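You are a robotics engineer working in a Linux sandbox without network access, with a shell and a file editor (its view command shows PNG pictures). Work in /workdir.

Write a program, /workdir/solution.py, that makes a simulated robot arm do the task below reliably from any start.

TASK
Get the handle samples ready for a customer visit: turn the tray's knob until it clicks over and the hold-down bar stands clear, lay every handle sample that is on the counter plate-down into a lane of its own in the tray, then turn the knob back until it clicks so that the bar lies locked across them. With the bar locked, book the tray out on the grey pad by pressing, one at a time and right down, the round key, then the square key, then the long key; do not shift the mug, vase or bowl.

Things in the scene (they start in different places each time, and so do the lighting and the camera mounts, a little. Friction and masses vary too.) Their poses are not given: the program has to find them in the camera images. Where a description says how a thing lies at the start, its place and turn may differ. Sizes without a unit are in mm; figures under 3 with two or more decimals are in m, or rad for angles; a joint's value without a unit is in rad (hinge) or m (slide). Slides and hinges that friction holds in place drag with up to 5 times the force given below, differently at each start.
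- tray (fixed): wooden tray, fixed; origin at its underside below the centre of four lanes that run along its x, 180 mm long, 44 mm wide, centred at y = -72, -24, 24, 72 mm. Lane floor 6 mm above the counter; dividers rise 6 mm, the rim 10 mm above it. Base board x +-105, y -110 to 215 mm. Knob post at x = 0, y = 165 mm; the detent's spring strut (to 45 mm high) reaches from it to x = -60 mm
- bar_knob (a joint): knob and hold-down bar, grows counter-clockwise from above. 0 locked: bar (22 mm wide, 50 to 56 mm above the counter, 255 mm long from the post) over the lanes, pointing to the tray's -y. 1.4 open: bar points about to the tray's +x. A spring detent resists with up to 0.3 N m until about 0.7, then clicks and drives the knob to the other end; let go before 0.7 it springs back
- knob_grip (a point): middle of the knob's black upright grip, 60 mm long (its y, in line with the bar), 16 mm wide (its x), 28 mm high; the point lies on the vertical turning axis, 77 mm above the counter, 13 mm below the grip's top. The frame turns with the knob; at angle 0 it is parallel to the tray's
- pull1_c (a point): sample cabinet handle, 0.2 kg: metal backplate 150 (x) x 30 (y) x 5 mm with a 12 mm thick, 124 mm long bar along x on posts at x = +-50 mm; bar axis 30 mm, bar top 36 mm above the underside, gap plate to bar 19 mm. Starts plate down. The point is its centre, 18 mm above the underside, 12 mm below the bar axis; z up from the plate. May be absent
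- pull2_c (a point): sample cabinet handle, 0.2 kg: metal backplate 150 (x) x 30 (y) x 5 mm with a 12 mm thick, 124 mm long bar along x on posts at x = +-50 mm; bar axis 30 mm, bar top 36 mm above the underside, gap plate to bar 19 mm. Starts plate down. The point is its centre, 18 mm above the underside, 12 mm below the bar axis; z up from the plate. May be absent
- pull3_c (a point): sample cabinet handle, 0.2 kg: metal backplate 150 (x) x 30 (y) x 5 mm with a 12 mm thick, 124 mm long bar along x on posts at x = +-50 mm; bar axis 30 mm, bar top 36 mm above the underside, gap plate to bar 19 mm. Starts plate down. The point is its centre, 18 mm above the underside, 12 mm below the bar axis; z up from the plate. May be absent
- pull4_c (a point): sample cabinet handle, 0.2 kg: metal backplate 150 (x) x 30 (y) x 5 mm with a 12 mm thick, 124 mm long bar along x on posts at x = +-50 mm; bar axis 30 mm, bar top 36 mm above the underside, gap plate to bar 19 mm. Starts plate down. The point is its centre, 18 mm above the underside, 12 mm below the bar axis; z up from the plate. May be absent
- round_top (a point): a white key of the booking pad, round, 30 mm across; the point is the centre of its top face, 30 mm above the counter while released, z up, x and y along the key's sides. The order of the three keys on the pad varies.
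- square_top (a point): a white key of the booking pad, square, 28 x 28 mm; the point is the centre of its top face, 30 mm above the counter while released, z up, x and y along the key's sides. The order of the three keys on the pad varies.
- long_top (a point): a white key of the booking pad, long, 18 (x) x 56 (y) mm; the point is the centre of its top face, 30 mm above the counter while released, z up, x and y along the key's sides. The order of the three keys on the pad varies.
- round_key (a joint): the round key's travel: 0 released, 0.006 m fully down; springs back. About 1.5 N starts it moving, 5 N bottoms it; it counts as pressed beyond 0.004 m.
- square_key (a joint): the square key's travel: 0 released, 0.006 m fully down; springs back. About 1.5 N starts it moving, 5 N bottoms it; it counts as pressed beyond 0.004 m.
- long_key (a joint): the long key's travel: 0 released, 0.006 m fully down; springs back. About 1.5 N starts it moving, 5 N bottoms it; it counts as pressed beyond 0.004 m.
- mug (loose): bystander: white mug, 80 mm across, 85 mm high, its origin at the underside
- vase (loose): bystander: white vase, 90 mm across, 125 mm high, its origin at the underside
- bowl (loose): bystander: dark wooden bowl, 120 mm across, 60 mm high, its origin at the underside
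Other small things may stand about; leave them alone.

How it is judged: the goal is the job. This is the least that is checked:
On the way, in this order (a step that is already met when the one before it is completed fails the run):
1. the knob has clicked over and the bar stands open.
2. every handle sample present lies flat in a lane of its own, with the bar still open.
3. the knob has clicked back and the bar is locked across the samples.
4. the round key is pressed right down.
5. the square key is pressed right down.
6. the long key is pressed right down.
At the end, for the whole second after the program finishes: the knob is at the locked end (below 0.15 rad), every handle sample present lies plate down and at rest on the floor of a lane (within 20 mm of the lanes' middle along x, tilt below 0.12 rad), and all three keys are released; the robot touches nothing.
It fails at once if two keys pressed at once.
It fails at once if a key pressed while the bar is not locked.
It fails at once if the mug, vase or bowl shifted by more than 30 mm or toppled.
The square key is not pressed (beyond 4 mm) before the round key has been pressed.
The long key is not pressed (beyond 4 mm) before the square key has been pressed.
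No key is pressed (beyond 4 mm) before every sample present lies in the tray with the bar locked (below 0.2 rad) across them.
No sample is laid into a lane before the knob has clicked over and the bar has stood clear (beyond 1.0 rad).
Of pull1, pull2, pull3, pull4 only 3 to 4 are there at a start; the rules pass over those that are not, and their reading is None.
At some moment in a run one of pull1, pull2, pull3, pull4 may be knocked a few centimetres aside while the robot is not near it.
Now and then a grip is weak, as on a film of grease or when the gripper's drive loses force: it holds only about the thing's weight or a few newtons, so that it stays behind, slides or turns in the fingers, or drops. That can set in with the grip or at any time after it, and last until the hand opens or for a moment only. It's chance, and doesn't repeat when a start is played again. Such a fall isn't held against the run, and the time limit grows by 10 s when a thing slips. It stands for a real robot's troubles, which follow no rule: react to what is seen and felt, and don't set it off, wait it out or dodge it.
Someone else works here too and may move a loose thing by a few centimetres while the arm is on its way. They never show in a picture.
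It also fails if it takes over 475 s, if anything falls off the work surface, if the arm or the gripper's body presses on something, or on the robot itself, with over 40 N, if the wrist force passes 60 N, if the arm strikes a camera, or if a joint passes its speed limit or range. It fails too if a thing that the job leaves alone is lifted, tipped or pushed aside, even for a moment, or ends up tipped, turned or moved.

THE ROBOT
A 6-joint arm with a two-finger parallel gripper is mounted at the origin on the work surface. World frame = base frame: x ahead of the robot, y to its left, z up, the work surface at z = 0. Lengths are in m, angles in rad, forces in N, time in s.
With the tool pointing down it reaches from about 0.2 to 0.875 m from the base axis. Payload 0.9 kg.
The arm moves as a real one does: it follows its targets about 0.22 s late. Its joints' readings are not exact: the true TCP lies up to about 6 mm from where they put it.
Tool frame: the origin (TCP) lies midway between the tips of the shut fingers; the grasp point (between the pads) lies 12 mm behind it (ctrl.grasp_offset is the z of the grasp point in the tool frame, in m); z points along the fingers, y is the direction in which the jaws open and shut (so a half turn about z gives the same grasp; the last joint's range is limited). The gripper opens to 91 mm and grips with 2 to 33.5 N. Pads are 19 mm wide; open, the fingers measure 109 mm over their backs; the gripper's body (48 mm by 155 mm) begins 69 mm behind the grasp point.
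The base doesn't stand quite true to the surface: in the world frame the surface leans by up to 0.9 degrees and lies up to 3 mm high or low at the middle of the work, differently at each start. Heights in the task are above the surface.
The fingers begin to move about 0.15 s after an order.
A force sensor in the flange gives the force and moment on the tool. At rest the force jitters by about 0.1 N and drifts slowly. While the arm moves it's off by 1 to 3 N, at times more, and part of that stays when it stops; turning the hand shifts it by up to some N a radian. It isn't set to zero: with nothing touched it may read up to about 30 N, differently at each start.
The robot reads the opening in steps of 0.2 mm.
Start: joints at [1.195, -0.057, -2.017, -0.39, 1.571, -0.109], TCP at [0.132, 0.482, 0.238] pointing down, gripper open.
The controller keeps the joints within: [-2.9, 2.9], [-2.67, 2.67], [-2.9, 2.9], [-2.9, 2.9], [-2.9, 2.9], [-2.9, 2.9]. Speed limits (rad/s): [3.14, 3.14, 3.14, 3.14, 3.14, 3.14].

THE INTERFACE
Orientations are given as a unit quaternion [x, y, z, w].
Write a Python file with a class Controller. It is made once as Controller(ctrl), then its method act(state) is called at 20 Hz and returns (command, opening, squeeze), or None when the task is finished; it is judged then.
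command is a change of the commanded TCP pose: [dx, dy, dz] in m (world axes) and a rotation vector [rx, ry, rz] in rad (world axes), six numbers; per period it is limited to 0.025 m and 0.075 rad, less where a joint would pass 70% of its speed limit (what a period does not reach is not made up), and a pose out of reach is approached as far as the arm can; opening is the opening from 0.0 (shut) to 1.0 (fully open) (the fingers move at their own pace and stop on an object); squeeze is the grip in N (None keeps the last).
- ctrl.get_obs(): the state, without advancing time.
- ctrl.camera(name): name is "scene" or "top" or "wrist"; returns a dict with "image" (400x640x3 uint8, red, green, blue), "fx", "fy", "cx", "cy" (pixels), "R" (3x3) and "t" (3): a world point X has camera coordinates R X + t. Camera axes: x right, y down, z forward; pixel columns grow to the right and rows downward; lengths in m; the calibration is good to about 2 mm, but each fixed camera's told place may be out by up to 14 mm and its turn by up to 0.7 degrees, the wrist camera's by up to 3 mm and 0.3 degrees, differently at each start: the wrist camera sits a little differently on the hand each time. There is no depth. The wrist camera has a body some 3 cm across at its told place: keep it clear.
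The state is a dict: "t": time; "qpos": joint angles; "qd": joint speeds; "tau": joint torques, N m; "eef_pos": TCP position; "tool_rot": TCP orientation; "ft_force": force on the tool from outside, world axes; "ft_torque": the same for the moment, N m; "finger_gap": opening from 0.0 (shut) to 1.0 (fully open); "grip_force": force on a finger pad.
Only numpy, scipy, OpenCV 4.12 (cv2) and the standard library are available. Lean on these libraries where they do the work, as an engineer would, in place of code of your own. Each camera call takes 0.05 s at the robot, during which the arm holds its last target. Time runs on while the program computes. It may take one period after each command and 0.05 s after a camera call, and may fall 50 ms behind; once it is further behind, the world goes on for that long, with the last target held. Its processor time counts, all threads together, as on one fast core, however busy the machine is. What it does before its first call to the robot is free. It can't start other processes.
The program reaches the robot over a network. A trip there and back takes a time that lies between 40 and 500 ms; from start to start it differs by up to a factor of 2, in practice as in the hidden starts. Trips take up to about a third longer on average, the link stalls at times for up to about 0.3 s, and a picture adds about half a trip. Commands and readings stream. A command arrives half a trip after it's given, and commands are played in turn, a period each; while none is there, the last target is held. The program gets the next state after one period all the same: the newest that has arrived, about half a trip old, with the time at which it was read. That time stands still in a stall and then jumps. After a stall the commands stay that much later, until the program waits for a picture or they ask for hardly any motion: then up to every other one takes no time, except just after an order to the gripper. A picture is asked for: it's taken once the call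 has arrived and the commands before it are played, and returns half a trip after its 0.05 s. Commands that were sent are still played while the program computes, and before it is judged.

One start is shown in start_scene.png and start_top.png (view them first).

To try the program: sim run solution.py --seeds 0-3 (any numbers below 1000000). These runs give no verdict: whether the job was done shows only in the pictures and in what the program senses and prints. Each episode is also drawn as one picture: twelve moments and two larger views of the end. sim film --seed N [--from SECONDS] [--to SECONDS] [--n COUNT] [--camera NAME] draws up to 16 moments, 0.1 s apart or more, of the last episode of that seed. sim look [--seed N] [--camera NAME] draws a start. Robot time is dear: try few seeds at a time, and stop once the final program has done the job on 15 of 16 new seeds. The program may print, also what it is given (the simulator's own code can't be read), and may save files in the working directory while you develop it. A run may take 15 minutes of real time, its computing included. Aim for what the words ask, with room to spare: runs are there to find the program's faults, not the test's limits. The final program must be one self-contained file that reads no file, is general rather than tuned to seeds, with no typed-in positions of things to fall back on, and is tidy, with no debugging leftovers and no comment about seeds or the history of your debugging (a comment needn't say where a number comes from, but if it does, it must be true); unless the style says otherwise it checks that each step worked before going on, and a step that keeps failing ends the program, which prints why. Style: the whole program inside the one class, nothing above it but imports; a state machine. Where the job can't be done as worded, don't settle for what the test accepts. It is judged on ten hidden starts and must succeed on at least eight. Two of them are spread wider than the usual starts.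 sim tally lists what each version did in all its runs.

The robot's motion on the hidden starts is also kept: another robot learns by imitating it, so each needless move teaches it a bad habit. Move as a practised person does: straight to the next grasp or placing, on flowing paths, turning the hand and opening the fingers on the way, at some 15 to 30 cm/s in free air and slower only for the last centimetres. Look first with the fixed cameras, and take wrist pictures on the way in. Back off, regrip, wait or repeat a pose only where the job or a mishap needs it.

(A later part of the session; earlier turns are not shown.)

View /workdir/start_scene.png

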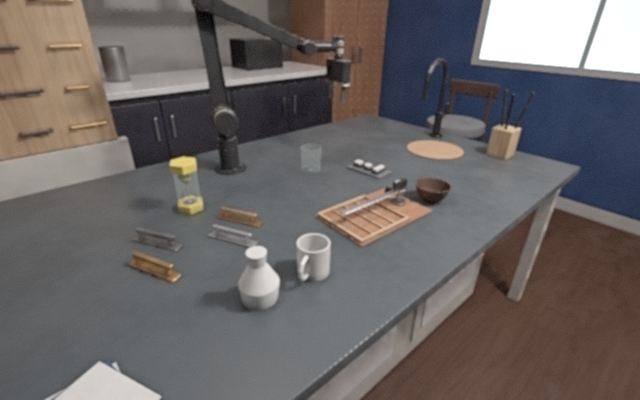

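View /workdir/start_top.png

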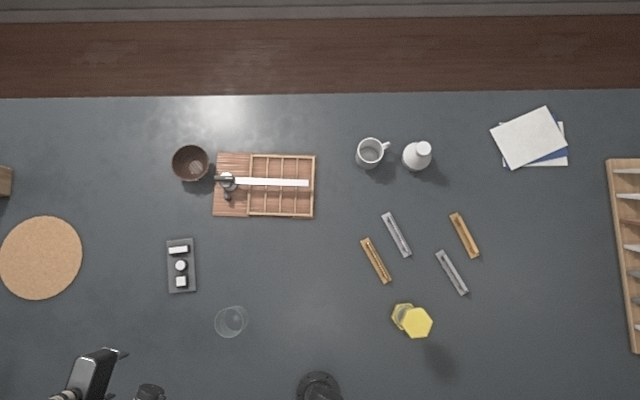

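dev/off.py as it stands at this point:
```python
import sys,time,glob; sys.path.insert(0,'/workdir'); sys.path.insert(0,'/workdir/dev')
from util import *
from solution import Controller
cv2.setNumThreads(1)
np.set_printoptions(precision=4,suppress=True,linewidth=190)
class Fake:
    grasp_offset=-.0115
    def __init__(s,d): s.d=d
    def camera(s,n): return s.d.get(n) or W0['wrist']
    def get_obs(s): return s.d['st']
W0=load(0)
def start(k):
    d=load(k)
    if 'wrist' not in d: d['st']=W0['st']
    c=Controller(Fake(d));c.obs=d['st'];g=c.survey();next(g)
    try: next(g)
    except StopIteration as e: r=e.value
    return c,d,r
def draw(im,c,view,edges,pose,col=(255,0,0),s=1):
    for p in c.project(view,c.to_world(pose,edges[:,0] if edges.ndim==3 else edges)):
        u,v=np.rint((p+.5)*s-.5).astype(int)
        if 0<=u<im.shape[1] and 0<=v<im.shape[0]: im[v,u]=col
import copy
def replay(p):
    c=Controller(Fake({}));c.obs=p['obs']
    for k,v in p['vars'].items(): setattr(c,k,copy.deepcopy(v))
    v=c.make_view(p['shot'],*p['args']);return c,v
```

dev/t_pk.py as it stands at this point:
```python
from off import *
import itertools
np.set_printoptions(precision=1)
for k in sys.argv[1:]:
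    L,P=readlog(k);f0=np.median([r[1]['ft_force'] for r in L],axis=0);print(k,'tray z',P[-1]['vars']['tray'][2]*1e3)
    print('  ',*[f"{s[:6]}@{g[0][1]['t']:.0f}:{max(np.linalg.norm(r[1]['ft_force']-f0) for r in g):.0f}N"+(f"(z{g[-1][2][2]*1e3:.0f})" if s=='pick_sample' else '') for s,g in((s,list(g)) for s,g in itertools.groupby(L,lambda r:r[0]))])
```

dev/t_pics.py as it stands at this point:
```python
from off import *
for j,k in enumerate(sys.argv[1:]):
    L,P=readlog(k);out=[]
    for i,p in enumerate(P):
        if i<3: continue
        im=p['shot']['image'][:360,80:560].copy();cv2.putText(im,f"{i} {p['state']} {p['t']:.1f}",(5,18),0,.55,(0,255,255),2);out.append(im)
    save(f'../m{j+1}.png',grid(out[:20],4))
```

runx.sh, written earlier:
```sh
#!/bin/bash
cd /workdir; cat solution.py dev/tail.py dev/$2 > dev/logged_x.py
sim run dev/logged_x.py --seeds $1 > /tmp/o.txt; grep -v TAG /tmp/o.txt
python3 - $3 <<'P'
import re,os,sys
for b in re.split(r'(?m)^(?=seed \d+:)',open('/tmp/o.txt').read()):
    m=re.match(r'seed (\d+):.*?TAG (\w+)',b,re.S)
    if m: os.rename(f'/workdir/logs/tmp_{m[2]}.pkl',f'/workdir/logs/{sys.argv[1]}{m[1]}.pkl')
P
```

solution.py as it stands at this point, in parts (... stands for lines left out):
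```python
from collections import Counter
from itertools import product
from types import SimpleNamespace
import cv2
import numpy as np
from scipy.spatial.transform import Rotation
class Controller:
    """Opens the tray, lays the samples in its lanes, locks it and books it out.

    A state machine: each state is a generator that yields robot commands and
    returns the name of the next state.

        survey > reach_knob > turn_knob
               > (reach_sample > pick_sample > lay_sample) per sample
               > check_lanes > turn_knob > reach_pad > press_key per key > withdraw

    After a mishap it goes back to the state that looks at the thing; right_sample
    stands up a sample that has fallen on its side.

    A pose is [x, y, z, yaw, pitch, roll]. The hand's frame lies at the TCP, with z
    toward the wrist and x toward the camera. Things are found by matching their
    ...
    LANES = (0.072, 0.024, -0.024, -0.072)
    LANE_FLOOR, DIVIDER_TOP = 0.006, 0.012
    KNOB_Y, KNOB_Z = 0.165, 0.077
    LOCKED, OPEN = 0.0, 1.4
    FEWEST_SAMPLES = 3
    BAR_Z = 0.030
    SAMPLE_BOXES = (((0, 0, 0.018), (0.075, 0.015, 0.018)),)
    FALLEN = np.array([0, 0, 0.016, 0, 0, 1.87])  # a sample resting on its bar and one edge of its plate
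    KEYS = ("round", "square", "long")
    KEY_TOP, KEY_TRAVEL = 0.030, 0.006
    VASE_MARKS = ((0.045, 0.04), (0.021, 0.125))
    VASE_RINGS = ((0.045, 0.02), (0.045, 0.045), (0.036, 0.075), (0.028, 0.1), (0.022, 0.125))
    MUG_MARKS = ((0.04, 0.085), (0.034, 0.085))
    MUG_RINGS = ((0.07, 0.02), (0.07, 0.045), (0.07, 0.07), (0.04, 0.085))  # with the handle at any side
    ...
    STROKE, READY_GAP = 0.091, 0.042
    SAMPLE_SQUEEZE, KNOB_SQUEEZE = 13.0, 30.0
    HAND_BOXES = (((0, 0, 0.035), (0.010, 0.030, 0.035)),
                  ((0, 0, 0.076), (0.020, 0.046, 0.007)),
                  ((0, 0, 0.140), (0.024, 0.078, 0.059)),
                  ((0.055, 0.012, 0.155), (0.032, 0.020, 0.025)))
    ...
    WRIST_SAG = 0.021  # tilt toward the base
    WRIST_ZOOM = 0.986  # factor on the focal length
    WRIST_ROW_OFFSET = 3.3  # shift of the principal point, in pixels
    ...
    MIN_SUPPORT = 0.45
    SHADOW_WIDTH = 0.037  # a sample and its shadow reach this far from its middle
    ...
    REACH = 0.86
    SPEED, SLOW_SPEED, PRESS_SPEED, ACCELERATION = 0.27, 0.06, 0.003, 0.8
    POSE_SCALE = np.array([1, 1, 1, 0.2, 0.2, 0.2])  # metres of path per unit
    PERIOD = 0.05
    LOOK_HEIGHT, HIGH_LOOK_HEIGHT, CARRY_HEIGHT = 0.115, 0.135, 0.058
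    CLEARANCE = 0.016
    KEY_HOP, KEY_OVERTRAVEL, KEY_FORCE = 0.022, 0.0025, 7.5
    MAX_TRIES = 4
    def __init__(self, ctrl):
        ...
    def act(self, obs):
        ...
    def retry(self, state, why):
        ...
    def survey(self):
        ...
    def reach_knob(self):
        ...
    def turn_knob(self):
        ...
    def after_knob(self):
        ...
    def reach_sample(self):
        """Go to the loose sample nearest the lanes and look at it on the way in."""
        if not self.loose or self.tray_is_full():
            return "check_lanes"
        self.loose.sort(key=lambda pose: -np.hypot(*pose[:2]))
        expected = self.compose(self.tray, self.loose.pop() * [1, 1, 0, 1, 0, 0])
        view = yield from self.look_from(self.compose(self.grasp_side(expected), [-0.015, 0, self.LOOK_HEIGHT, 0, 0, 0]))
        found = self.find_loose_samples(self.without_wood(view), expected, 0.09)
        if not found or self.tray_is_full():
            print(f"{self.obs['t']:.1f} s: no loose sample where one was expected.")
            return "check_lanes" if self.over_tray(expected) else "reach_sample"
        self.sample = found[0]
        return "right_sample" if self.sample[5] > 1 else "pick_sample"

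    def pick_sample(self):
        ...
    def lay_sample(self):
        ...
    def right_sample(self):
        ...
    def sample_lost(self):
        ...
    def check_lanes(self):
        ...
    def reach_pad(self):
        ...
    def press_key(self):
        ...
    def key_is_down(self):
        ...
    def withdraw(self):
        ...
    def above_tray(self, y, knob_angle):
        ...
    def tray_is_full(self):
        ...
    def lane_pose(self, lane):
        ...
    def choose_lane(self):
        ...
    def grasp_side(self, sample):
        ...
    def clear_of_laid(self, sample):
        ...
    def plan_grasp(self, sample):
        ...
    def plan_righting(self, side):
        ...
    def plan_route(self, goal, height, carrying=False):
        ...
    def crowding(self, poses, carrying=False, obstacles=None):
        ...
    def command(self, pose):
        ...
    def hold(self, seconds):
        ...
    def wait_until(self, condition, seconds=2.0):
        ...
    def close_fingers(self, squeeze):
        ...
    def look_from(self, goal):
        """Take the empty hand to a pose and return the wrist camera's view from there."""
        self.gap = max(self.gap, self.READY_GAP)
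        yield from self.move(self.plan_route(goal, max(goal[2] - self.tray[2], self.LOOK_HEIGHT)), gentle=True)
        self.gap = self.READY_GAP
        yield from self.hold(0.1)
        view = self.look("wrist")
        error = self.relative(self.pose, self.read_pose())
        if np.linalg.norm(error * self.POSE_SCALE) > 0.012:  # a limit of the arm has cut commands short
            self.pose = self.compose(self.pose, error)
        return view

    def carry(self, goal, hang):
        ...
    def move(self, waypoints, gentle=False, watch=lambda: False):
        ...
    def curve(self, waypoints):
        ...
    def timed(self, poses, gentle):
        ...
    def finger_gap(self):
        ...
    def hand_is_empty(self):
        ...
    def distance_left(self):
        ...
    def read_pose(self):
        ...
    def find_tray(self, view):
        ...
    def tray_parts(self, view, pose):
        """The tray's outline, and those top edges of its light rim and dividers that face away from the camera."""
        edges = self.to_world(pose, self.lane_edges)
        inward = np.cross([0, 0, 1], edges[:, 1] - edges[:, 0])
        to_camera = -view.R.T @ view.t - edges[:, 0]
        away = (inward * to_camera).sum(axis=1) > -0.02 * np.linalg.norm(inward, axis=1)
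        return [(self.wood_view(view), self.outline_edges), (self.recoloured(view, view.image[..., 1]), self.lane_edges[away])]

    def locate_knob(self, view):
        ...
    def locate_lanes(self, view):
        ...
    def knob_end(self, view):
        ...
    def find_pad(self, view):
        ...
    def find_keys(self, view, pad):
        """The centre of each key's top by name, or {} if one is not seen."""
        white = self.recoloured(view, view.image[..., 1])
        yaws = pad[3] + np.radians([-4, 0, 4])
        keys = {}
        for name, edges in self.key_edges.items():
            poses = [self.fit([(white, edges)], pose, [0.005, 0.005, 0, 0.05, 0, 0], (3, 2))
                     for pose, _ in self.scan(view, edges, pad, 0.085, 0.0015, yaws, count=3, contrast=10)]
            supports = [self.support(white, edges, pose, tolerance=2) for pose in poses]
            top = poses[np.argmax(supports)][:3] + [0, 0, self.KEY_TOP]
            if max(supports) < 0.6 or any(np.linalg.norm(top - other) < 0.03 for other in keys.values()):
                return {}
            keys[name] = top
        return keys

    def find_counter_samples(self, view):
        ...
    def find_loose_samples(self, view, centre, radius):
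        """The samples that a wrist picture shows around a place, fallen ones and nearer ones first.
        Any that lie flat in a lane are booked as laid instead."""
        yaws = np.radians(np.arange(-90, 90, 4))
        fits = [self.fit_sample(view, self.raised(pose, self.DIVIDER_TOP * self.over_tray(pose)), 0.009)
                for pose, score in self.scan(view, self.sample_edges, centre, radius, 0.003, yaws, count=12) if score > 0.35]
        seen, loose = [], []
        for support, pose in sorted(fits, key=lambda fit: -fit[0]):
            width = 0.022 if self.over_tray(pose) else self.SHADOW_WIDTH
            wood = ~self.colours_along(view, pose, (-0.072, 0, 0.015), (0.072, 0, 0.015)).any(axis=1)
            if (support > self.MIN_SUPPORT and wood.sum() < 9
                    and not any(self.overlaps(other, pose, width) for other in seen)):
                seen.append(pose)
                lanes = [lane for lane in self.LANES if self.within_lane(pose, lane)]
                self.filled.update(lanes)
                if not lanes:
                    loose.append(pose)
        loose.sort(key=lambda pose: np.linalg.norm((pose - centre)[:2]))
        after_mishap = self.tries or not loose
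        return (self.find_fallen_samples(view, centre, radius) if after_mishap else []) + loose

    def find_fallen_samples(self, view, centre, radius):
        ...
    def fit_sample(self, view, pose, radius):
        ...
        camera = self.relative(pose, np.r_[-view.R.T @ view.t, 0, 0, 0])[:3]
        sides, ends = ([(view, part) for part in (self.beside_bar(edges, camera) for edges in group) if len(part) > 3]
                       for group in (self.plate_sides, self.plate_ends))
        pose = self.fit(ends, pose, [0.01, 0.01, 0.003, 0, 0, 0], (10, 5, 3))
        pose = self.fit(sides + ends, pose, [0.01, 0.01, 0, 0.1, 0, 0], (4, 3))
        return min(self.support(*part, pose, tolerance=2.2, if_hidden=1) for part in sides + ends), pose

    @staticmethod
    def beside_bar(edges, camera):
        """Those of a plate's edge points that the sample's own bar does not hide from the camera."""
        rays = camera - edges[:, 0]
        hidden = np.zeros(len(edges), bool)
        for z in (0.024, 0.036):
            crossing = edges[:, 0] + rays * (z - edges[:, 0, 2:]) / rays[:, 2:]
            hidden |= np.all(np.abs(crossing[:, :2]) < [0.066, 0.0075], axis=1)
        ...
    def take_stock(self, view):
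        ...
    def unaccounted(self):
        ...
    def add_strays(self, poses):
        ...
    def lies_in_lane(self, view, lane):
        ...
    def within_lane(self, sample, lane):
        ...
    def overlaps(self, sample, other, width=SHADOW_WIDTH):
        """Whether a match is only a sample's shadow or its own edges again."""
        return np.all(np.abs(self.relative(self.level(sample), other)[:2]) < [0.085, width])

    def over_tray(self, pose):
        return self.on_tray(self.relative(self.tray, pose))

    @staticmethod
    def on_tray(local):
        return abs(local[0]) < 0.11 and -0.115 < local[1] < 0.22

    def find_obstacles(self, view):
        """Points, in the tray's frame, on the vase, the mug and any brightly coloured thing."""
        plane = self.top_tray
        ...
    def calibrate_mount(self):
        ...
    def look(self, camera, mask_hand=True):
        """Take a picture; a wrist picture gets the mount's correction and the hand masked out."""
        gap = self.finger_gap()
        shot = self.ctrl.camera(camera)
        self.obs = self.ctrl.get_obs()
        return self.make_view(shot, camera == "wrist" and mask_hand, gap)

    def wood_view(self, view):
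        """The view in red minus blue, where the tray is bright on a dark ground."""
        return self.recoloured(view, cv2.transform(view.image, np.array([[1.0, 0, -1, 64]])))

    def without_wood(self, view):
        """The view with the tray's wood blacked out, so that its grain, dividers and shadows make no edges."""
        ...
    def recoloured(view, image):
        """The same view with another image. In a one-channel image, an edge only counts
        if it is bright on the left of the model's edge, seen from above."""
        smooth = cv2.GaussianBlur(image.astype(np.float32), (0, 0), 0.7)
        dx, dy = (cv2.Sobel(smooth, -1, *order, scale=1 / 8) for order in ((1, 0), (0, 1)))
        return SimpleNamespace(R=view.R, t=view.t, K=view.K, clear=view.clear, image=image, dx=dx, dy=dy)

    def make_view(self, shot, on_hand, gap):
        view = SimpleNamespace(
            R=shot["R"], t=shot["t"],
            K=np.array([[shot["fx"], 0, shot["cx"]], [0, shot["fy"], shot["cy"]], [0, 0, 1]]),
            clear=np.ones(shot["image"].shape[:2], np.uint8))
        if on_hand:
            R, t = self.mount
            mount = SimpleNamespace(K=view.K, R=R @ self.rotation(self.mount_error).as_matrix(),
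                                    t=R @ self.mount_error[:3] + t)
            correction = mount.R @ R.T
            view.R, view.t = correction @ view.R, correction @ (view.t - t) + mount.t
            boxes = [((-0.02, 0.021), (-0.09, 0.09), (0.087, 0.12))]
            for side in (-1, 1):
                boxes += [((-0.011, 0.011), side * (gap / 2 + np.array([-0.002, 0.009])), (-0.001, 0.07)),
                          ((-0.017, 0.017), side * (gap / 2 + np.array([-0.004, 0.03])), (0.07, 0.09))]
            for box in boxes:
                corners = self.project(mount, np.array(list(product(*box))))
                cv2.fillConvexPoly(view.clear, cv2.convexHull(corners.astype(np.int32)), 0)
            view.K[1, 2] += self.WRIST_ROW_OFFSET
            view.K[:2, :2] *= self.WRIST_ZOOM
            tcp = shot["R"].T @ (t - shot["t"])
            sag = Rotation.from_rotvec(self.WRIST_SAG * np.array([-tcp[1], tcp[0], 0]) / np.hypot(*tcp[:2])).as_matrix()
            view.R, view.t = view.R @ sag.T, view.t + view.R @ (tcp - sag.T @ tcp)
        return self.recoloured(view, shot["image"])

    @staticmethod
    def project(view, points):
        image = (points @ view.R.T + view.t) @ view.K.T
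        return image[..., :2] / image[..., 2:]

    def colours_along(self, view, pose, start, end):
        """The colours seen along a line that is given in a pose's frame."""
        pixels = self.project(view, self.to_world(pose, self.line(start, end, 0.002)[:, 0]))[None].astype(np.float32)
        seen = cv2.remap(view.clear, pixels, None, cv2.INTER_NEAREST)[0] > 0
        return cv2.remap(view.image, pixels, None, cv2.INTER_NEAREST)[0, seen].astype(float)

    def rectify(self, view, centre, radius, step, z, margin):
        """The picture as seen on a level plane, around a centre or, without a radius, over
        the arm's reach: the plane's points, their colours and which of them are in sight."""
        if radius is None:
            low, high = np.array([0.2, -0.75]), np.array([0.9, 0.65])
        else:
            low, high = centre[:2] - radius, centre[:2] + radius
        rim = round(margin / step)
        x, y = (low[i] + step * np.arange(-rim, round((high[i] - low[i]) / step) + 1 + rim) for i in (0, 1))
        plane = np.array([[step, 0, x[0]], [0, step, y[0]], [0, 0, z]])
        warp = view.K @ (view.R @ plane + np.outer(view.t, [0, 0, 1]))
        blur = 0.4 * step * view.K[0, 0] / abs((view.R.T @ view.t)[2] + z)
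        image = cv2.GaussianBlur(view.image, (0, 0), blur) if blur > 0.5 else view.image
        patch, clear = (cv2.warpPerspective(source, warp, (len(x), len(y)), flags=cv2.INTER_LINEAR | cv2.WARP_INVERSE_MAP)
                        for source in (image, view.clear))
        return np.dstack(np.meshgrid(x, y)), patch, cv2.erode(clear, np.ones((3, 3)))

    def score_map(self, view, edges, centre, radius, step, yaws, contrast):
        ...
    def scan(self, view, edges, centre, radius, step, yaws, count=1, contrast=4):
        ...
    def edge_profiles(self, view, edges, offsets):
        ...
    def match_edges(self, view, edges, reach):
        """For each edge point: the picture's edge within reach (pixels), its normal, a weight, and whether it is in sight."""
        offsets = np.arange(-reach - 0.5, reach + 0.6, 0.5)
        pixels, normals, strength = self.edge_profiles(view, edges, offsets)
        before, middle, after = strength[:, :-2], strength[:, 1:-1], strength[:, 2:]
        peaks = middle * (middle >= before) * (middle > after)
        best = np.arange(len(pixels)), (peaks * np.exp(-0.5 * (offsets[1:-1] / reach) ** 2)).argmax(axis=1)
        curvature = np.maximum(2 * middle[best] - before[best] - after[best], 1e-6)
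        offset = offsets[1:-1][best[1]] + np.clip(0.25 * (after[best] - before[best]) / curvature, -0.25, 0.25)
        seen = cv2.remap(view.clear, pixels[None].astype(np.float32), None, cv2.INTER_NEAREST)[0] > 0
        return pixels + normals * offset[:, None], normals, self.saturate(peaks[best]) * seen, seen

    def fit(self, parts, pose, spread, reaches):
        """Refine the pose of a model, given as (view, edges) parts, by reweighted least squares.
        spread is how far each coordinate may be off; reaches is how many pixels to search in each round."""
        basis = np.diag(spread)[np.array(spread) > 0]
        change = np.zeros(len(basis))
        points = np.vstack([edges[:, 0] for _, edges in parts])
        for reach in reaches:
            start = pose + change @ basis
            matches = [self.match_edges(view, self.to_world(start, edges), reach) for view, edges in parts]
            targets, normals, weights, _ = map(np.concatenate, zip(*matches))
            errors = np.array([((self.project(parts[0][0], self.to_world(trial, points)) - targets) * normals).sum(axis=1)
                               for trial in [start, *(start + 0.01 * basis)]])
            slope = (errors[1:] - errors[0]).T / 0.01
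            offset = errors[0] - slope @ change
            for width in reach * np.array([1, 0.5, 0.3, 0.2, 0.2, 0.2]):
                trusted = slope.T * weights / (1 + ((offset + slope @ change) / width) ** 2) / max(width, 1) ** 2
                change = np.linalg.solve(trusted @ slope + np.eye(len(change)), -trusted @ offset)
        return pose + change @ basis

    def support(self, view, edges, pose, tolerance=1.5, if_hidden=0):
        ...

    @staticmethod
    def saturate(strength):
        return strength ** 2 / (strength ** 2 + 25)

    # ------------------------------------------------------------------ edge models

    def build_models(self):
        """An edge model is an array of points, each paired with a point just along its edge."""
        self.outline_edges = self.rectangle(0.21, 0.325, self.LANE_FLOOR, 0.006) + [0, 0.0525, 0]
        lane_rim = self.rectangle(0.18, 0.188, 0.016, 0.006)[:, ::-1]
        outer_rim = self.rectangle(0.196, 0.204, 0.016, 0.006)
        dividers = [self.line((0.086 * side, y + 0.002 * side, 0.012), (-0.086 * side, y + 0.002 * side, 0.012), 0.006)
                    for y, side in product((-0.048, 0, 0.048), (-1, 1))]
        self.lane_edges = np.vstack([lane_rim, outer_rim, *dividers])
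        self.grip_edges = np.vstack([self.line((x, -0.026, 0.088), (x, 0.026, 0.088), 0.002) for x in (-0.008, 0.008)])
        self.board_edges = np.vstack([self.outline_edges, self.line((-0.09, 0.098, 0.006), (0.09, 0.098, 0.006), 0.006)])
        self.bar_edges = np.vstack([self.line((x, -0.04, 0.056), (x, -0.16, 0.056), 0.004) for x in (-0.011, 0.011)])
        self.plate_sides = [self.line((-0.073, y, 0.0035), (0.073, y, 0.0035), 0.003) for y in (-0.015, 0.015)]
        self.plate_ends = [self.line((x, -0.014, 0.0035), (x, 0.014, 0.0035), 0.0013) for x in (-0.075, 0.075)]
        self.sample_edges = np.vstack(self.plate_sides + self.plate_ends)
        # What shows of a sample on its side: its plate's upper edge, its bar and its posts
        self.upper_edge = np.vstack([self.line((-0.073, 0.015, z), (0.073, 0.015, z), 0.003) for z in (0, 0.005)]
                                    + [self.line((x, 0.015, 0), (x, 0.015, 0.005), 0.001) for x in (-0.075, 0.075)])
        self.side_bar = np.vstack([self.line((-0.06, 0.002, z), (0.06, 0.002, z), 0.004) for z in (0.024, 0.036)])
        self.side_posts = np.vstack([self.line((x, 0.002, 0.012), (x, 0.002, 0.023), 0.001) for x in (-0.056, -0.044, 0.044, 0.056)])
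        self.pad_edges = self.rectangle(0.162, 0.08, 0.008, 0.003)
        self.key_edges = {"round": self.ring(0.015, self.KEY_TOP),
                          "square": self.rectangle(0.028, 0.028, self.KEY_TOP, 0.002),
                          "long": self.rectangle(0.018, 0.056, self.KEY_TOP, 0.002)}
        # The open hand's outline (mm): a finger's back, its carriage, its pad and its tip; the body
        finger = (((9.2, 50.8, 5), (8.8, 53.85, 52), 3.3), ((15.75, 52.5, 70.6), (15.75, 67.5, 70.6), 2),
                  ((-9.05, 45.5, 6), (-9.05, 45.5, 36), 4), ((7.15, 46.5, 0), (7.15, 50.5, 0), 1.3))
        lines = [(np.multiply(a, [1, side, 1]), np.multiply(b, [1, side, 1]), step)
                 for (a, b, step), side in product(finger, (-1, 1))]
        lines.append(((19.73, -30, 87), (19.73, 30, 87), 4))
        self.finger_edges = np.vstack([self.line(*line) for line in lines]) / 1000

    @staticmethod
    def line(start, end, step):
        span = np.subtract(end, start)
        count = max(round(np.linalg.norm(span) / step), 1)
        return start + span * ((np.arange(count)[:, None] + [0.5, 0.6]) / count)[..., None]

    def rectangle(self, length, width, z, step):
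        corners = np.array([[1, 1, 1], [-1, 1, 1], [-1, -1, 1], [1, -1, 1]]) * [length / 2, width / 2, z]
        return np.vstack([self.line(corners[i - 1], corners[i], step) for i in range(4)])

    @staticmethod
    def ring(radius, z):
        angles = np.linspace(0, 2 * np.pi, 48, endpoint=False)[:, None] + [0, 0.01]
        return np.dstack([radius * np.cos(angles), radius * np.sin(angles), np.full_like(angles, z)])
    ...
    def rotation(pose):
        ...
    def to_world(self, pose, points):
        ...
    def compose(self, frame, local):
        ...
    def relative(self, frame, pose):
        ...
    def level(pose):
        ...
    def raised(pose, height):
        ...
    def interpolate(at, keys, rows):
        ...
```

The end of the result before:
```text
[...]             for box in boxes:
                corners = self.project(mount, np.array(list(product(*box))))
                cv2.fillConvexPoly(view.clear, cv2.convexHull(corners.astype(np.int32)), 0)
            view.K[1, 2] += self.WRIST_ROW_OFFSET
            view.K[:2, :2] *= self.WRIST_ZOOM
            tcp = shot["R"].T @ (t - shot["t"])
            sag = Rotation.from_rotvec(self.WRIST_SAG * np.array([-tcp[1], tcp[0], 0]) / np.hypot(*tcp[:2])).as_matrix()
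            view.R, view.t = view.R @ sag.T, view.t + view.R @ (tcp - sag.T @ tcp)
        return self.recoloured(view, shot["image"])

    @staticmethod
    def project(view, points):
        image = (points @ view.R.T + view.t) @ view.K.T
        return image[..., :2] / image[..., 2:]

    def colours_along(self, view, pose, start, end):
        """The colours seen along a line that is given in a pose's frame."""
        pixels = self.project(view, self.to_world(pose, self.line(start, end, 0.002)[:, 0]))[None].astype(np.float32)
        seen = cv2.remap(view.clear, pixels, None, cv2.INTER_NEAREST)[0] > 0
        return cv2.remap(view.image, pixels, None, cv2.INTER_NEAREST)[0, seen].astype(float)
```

```bash
cd /workdir && python3 - <<'P'
s=open('solution.py').read()
def rep(a,b):
    global s
    assert s.count(a)==1,(a,s.count(a))
    s=s.replace(a,b)
rep('''        view = yield from self.look_from(self.compose(self.grasp_side(expected), [-0.015, 0, self.LOOK_HEIGHT, 0, 0, 0]))
''','''        hover = self.compose(self.grasp_side(expected), [-0.015, 0, self.LOOK_HEIGHT, 0, 0, 0])
        view = yield from self.look_from(hover)
''')
rep('''        return [(self.wood_view(view), self.outline_edges), (self.recoloured(view, view.image[..., 1]), self.lane_edges[away])]
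''','''        return [(self.wood_view(view), self.outline_edges), (self.light_view(view), self.lane_edges[away])]
''')
rep("white = self.recoloured(view, view.image[..., 1])","white = self.light_view(view)")
rep('''    def wood_view(self, view):''','''    def light_view(self, view):
        """The view in its green channel, for edges of light things on a darker ground."""
        return self.recoloured(view, view.image[..., 1])

    def wood_view(self, view):''')
rep('''        fits = [self.fit_sample(view, self.raised(pose, self.DIVIDER_TOP * self.over_tray(pose)), 0.009)
                for pose, score in self.scan(view, self.sample_edges, centre, radius, 0.003, yaws, count=12) if score > 0.35]
''','''        matches = self.scan(view, self.sample_edges, centre, radius, 0.003, yaws, count=12)
        fits = [self.fit_sample(view, self.raised(pose, self.DIVIDER_TOP * self.over_tray(pose)), 0.009)
                for pose, score in matches if score > 0.35]
''')
i=s.index('    def make_view(');j=s.index('    @staticmethod\n    def project')
s=s[:i]+'''    def make_view(self, shot, on_hand, gap):
        view = SimpleNamespace(
            R=shot["R"], t=shot["t"],
            K=np.array([[shot["fx"], 0, shot["cx"]], [0, shot["fy"], shot["cy"]], [0, 0, 1]]),
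            clear=np.ones(shot["image"].shape[:2], np.uint8))
        if on_hand:
            R, t = self.mount
            mount = SimpleNamespace(K=view.K, R=R @ self.rotation(self.mount_error).as_matrix(),
                                    t=R @ self.mount_error[:3] + t)
            for box in self.hand_outline(gap):
                corners = self.project(mount, np.array(list(product(*box))))
                cv2.fillConvexPoly(view.clear, cv2.convexHull(corners.astype(np.int32)), 0)
            correction = mount.R @ R.T
            view.R, view.t = correction @ view.R, correction @ (view.t - t) + mount.t
            view.K[1, 2] += self.WRIST_ROW_OFFSET
            view.K[:2, :2] *= self.WRIST_ZOOM
            tcp = shot["R"].T @ (t - shot["t"])
            axis = np.array([-tcp[1], tcp[0], 0]) / np.hypot(*tcp[:2])
            sag = Rotation.from_rotvec(self.WRIST_SAG * axis).as_matrix()
            view.R, view.t = view.R @ sag.T, view.t + view.R @ (tcp - sag.T @ tcp)
        return self.recoloured(view, shot["image"])

    @staticmethod
    def hand_outline(gap):
        """The ranges in x, y and z of the hand's body, fingers and carriages, as far as its camera sees them."""
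        boxes = [((-0.02, 0.021), (-0.09, 0.09), (0.087, 0.12))]
        for side in (-1, 1):
            boxes += [((-0.011, 0.011), side * (gap / 2 + np.array([-0.002, 0.009])), (-0.001, 0.07)),
                      ((-0.017, 0.017), side * (gap / 2 + np.array([-0.004, 0.03])), (0.07, 0.09))]
        return boxes

'''+s[j:]
rep('''        patch, clear = (cv2.warpPerspective(source, warp, (len(x), len(y)), flags=cv2.INTER_LINEAR | cv2.WARP_INVERSE_MAP)
''','''        flags = cv2.INTER_LINEAR | cv2.WARP_INVERSE_MAP
        patch, clear = (cv2.warpPerspective(source, warp, (len(x), len(y)), flags=flags)
''')
rep('''"""For each edge point: the picture's edge within reach (pixels), its normal, a weight, and whether it is in sight."""''','''"""For each edge point: the picture's edge within reach (pixels), its normal, a weight,
        and whether it is in sight."""''')
rep('''            errors = np.array([((self.project(parts[0][0], self.to_world(trial, points)) - targets) * normals).sum(axis=1)
                               for trial in [start, *(start + 0.01 * basis)]])
''','''            trials = np.array([self.to_world(trial, points) for trial in [start, *(start + 0.01 * basis)]])
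            errors = ((self.project(parts[0][0], trials) - targets) * normals).sum(axis=2)
''')
i=s.index('    def build_models(');j=s.index('    @staticmethod\n    def line(')
s=s[:i]+'''    def build_models(self):
        """An edge model is an array of points, each paired with a point just along its edge."""
        line, rectangle = self.line, self.rectangle

        # The tray, its knob and its bar
        self.outline_edges = rectangle(0.21, 0.325, self.LANE_FLOOR, 0.006) + [0, 0.0525, 0]
        self.board_edges = np.vstack([self.outline_edges, line((-0.09, 0.098, 0.006), (0.09, 0.098, 0.006), 0.006)])
        rim = [rectangle(0.18, 0.188, 0.016, 0.006)[:, ::-1], rectangle(0.196, 0.204, 0.016, 0.006)]
        dividers = [line((0.086 * side, 0.002 * side, 0), (-0.086 * side, 0.002 * side, 0), 0.006)
                    + [0, y, self.DIVIDER_TOP] for y, side in product((-0.048, 0, 0.048), (-1, 1))]
        self.lane_edges = np.vstack(rim + dividers)
        self.grip_edges = np.vstack([line((x, -0.026, 0.088), (x, 0.026, 0.088), 0.002) for x in (-0.008, 0.008)])
        self.bar_edges = np.vstack([line((x, -0.04, 0.056), (x, -0.16, 0.056), 0.004) for x in (-0.011, 0.011)])

        # A sample's plate
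        self.plate_sides = [line((-0.073, y, 0.0035), (0.073, y, 0.0035), 0.003) for y in (-0.015, 0.015)]
        self.plate_ends = [line((x, -0.014, 0.0035), (x, 0.014, 0.0035), 0.0013) for x in (-0.075, 0.075)]
        self.sample_edges = np.vstack(self.plate_sides + self.plate_ends)

        # What shows of a sample on its side: its plate's upper edge, its bar and its posts
        self.upper_edge = np.vstack([line((-0.073, 0.015, z), (0.073, 0.015, z), 0.003) for z in (0, 0.005)]
                                    + [line((x, 0.015, 0), (x, 0.015, 0.005), 0.001) for x in (-0.075, 0.075)])
        self.side_bar = np.vstack([line((-0.06, 0.002, z), (0.06, 0.002, z), 0.004) for z in (0.024, 0.036)])
        self.side_posts = np.vstack([line((x, 0.002, 0.012), (x, 0.002, 0.023), 0.001)
                                     for x in (-0.056, -0.044, 0.044, 0.056)])

        # The pad and its keys
        self.pad_edges = rectangle(0.162, 0.08, 0.008, 0.003)
        self.key_edges = {"round": self.ring(0.015, self.KEY_TOP),
                          "square": rectangle(0.028, 0.028, self.KEY_TOP, 0.002),
                          "long": rectangle(0.018, 0.056, self.KEY_TOP, 0.002)}

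        # The open hand's outline (mm): a finger's back, its carriage, its pad and its tip; the body
        finger = (((9.2, 50.8, 5), (8.8, 53.85, 52), 3.3), ((15.75, 52.5, 70.6), (15.75, 67.5, 70.6), 2),
                  ((-9.05, 45.5, 6), (-9.05, 45.5, 36), 4), ((7.15, 46.5, 0), (7.15, 50.5, 0), 1.3))
        fingers = [line(np.multiply(a, [1, side, 1]), np.multiply(b, [1, side, 1]), step)
                   for (a, b, step), side in product(finger, (-1, 1))]
        self.finger_edges = np.vstack(fingers + [line((19.73, -30, 87), (19.73, 30, 87), 4)]) / 1000

'''+s[j:]
rep('''        self.gap = max(self.gap, self.READY_GAP)
''','''        if np.linalg.norm(goal - self.pose) < 0.01:  # a second look is of use only from another place
            goal = self.raised(goal, 0.03)
        self.gap = max(self.gap, self.READY_GAP)
''')
open('solution.py','w').write(s)
P
awk 'length>120{print FILENAME":"NR": "length}' solution.py; python3 -m pyflakes solution.py 2>&1 | head; wc -l solution.py
cd dev; python3 - <<'P'
from off import *
np.set_printoptions(precision=1)
for k in 't99 t103 d3 d6 d95 110 118 129 0 3 11 119'.split():
    L,P=readlog(k)
    for i,p in enumerate(P):
        if p['args'][0] and (p['state']=='check_lanes' or (k[0]=='t' and i in(4,8))):
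            c,v=replay(p);c.locate_lanes(v);w=c.without_wood(v);o=[]
            for l in c.LANES:
                s,h=c.fit_sample(w,c.lane_pose(l),.017);r=c.relative(c.lane_pose(l),h);o.append(f"{'IN ' if c.lies_in_lane(w,l) else '-- '}{s:.2f} ({r[0]*1e3:.0f},{r[1]*1e3:.1f},{r[3]*75:.1f})".ljust(27))
            print(f'{k:5}{i:3}',p['state'][:5],*o)
P
cat > tail_knob.py <<'P'

Base2=Controller
class Controller(Base2):
    weak=set()
    def turn_knob(s):
        s.KNOB_SQUEEZE=30.0 if s.knob_goal in s.weak else 2.0
        s.weak.add(s.knob_goal)
        return (yield from super().turn_knob())
P
cd ..; dev/runx.sh 100 tail_knob.py k; cd dev; python3 t_pk.py k100; python3 t_pics.py k100
```

```text
946 solution.py
t99    4 reach -- 0.00 (-2,-7.9,-0.2)      -- 0.00 (-20,9.1,-3.6)      -- 0.04 (-15,24.3,1.4)      -- 0.00 (13,-19.9,2.0)     
t99    8 reach IN 0.93 (-2,-6.1,-0.2)      IN 0.96 (-1,-3.7,-0.1)      -- 0.00 (0,14.5,-0.1)       -- 0.00 (-18,6.3,0.1)      
t99   11 check IN 0.95 (-2,-1.9,-0.0)      IN 0.92 (-1,-4.0,-0.1)      IN 0.98 (-1,-2.9,0.1)       IN 0.99 (0,-3.9,0.1)       
t103   4 reach -- 0.00 (11,-14.0,2.0)      -- 0.00 (-1,-14.0,0.0)      -- 0.08 (-1,6.5,-0.2)       -- 0.00 (14,-19.3,3.9)     
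t103   8 reach -- 0.00 (1,-10.2,0.9)       IN 0.94 (5,-1.4,-0.7)       IN 0.99 (-1,0.4,-0.0)       -- 0.00 (-15,-2.0,0.0)     
t103  10 check -- 0.00 (10,-18.5,-0.1)     IN 0.98 (5,-0.3,-0.3)       IN 0.99 (-2,0.3,-0.1)       IN 0.98 (0,0.6,1.3)        
d3     9 check -- 0.00 (14,-17.5,-0.5)     IN 0.97 (-2,0.7,-0.2)       IN 0.97 (-3,6.6,0.1)        IN 0.99 (-1,0.0,-0.1)      
d6     5 check -- 0.00 (-10,13.8,-2.0)     -- 0.00 (-8,-12.7,0.0)      IN 0.99 (-8,5.9,0.1)        -- 0.00 (-16,-17.7,-3.9)   
d6    10 check IN 0.93 (2,-1.0,-0.2)       -- 0.00 (-15,-12.6,0.3)     -- 0.31 (-8,5.5,0.3)        -- 0.00 (-0,-2.9,-0.7)     
d6    13 check IN 0.88 (2,-1.6,-0.1)       -- 0.00 (-14,-12.6,0.4)     -- 0.36 (-8,5.4,0.3)        -- 0.00 (-1,-2.7,-0.9)     
d6    15 check IN 0.93 (1,-1.4,-0.0)       -- 0.00 (-10,-12.6,0.3)     -- 0.35 (-8,5.4,0.3)        -- 0.00 (-4,-2.6,-0.5)     
d95   12 check IN 0.99 (-0,-2.4,0.2)       IN 0.82 (-3,7.5,-0.1)       -- 0.00 (10,0.1,0.3)        IN 0.95 (-6,1.0,-0.8)      
d95   14 check IN 0.99 (-0,-2.4,0.1)       IN 0.78 (-3,7.4,-0.2)       -- 0.00 (6,-0.0,0.3)        IN 0.94 (-6,0.9,-0.8)      
d95   16 check IN 0.98 (-0,-2.3,0.1)       IN 0.86 (-3,7.3,-0.1)       -- 0.00 (1,5.1,0.0)         IN 0.97 (-6,0.7,-0.7)      
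d95   19 check IN 0.99 (-0,-2.3,0.1)       IN 0.84 (-3,7.5,-0.2)       -- 0.00 (7,0.2,0.3)         IN 0.94 (-6,0.9,-0.9)      
110    6 check -- 0.00 (15,-17.9,-0.1)     IN 0.98 (-2,0.3,-0.1)       IN 0.95 (-1,-0.6,-0.4)      IN 0.95 (-2,-0.9,-1.0)     
118    7 check IN 0.94 (-2,0.3,-0.6)       IN 0.97 (-3,-0.8,0.2)       IN 0.99 (-2,-0.6,-0.2)      IN 0.99 (-3,-0.3,-0.3)     
129    7 check IN 0.99 (-1,-0.4,0.1)       IN 0.56 (0,1.1,-1.3)        IN 0.97 (-1,0.5,-0.1)       IN 0.98 (-1,-0.3,-0.2)     
0      8 check IN 0.99 (-1,0.5,0.3)        IN 0.99 (-0,-0.3,0.2)       IN 0.94 (-0,-0.5,0.4)       IN 0.89 (1,-0.4,1.2)       
3      7 check -- 0.00 (16,-18.4,-0.3)     IN 0.97 (-0,-0.1,-0.1)      IN 0.95 (-1,-0.8,-0.8)      IN 0.99 (1,-2.1,0.4)       
11     7 check -- 0.00 (16,-10.4,-0.1)     IN 0.96 (13,7.2,-0.3)       IN 0.99 (-0,1.3,1.1)        IN 0.96 (1,-0.3,-0.2)      
11    12 check IN 0.97 (-0,-2.9,-1.1)      -- 0.00 (1,-16.9,0.9)       IN 0.99 (-0,1.3,1.1)        IN 0.97 (1,-0.2,0.1)       
119    8 check IN 0.98 (14,-5.7,0.1)       IN 0.98 (-1,1.9,-0.4)       IN 0.97 (2,1.2,-0.1)        IN 0.94 (1,-0.1,0.6)       
seed 100: ran (60.82 s, 2.1 s of it while the program computed)
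  peaks (forces smoothed over 0.04 s; joint_speed as a share of its limit): {'wrist_N': 21.1, 'joint_speed': 0.43}; upsets: ['pull4 knocked at 7.6 s']
  printed:
    9.8 s: the knob did not click open; trying again.
    48.8 s: the knob did not click shut; trying again.
    The samples are locked in the tray and the tray is booked out.
seed 100 drawn, picture: /workdir/pics/film_169_100.png
1 run
k100 tray z 3.725504082244395
   survey@0:4N reach_@0:4N turn_k@6:8N reach_@10:4N reach_@12:5N pick_s@14:4N(z21) lay_sa@16:5N reach_@19:3N pick_s@22:6N(z22) lay_sa@24:6N reach_@27:3N pick_s@30:3N(z23) lay_sa@32:4N reach_@35:3N pick_s@38:3N(z25) lay_sa@40:4N check_@43:3N turn_k@44:8N reach_@49:4N reach_@50:3N press_@52:15N withdr@59:22N done@59:9N
```

View /workdir/pics/film_169_100.png

```bash
cd /workdir/dev; python3 - <<'P'
from off import *
np.set_printoptions(precision=1)
out=[]
for k in 't99 t103 d3 d6 d95 110 118 129 k100'.split():
    L,P=readlog(k);p=P[2];c,v=replay(p);c.locate_knob(v);t0=c.tray.copy();kn=c.knob.copy();im=v.image.copy();draw(im,c,v,c.lane_edges,c.tray,(0,0,255));draw(im,c,v,c.outline_edges,c.tray)
    q=[q for q in P if q['state']=='check_lanes' and q['args'][0]][0];c2,v2=replay(q);c2.locate_lanes(v2)
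    print(k,'mount',c.mount_error*1e3,'tilt',t0[4:]*1e3,'check-knob',c.relative(t0,c2.tray)*1e3,'knob',c.relative(t0,np.r_[kn,0,0,0])[:2]*1e3)
    if k=='t99':
        out.append(cv2.resize(im,None,fx=1.5,fy=1.5));s=P[1]['shot'];c.obs=P[1]['obs'];w=c.make_view(s,False,0);w.R,w.t=c.mount;im=s['image'].copy();draw(im,c,w,c.finger_edges,c.mount_error);out.append(cv2.resize(im,None,fx=1.5,fy=1.5))
save('../m1.png',grid(out,2))
P
```

View /workdir/m1.png

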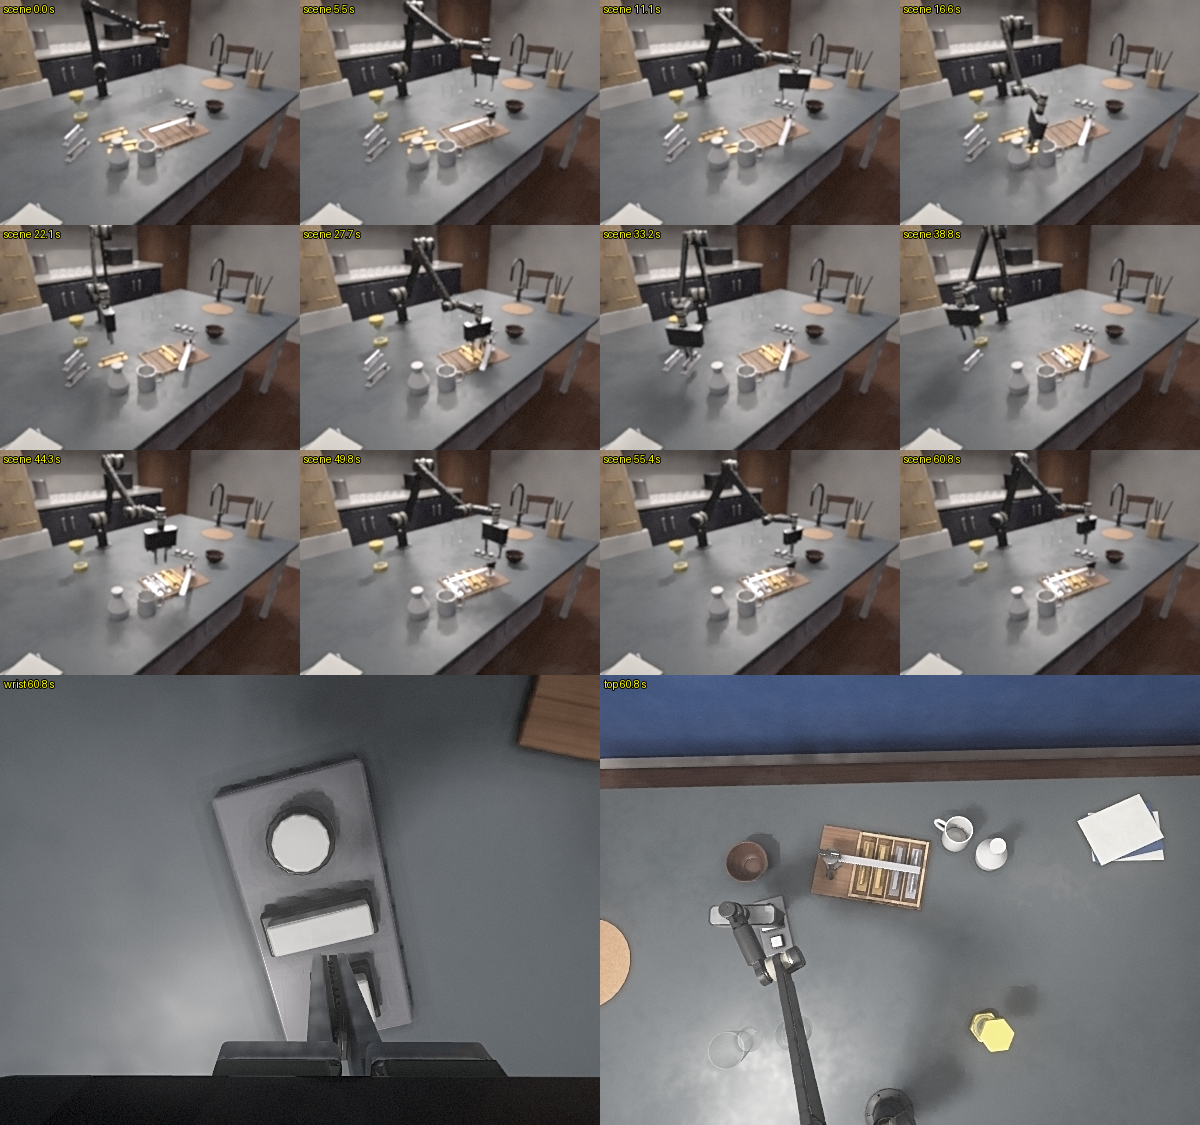

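```text
t99 mount [ 0.5 -1.4 -2.1 -0.7  0.6  0.3] tilt [-0.9 -8.5] check-knob [ 0.   1.1  0.4 -1.   3.1  1.9] knob [  0.2 165. ]
t103 mount [-1.1 -1.3 -1.2 -1.6  1.3 -0.6] tilt [-0.3 -4.4] check-knob [ 0.2 -1.8 -0.5 -0.5  0.7  2.6] knob [  0.3 165. ]
d3 mount [0.3 0.1 0.  0.6 0.7 1. ] tilt [-2.3  0. ] check-knob [ 0.2 -1.4 -0.1 -1.3 -1.3  3.4] knob [ -0.8 165. ]
d6 mount [ 0.1 -0.9  1.1  0.7  0.7  1.3] tilt [ 2.3 -4.8] check-knob [ 1.  -1.3 -0.2 -0.5  5.4 -0.3] knob [  1.8 165. ]
d95 mount [-0.2  2.6 -1.6  0.9  1.3  1.3] tilt [-0.5 -9.6] check-knob [ 0.9 -0.8 -0.2 -0.5  2.  -0.5] knob [  0.6 165. ]
110 mount [-1.5  0.   0.8 -0.5  0.3 -0. ] tilt [-2.5 -4. ] check-knob [ 0.7 -1.1 -0.5  0.8 -2.7  6.2] knob [ -0.4 165. ]
118 mount [ 0.1  1.  -3.1 -2.9  0.9 -1.9] tilt [0.2 0.4] check-knob [ 0.9 -1.1 -0.1  0.2 -0.5  2.2] knob [  0.5 165. ]
129 mount [-0.9  1.3 -2.3 -1.4  1.  -0.4] tilt [-3.1 -2.2] check-knob [ 0.1 -1.8 -0.3  0.3 -2.2  3.1] knob [ -0.3 165. ]
k100 mount [-1.7  0.3 -0.6 -2.9  0.6 -1.7] tilt [ 2.8 -9. ] check-knob [ 1.3 -0.5 -0.1 -0.1  3.8  0.9] knob [  1.5 165. ]
```

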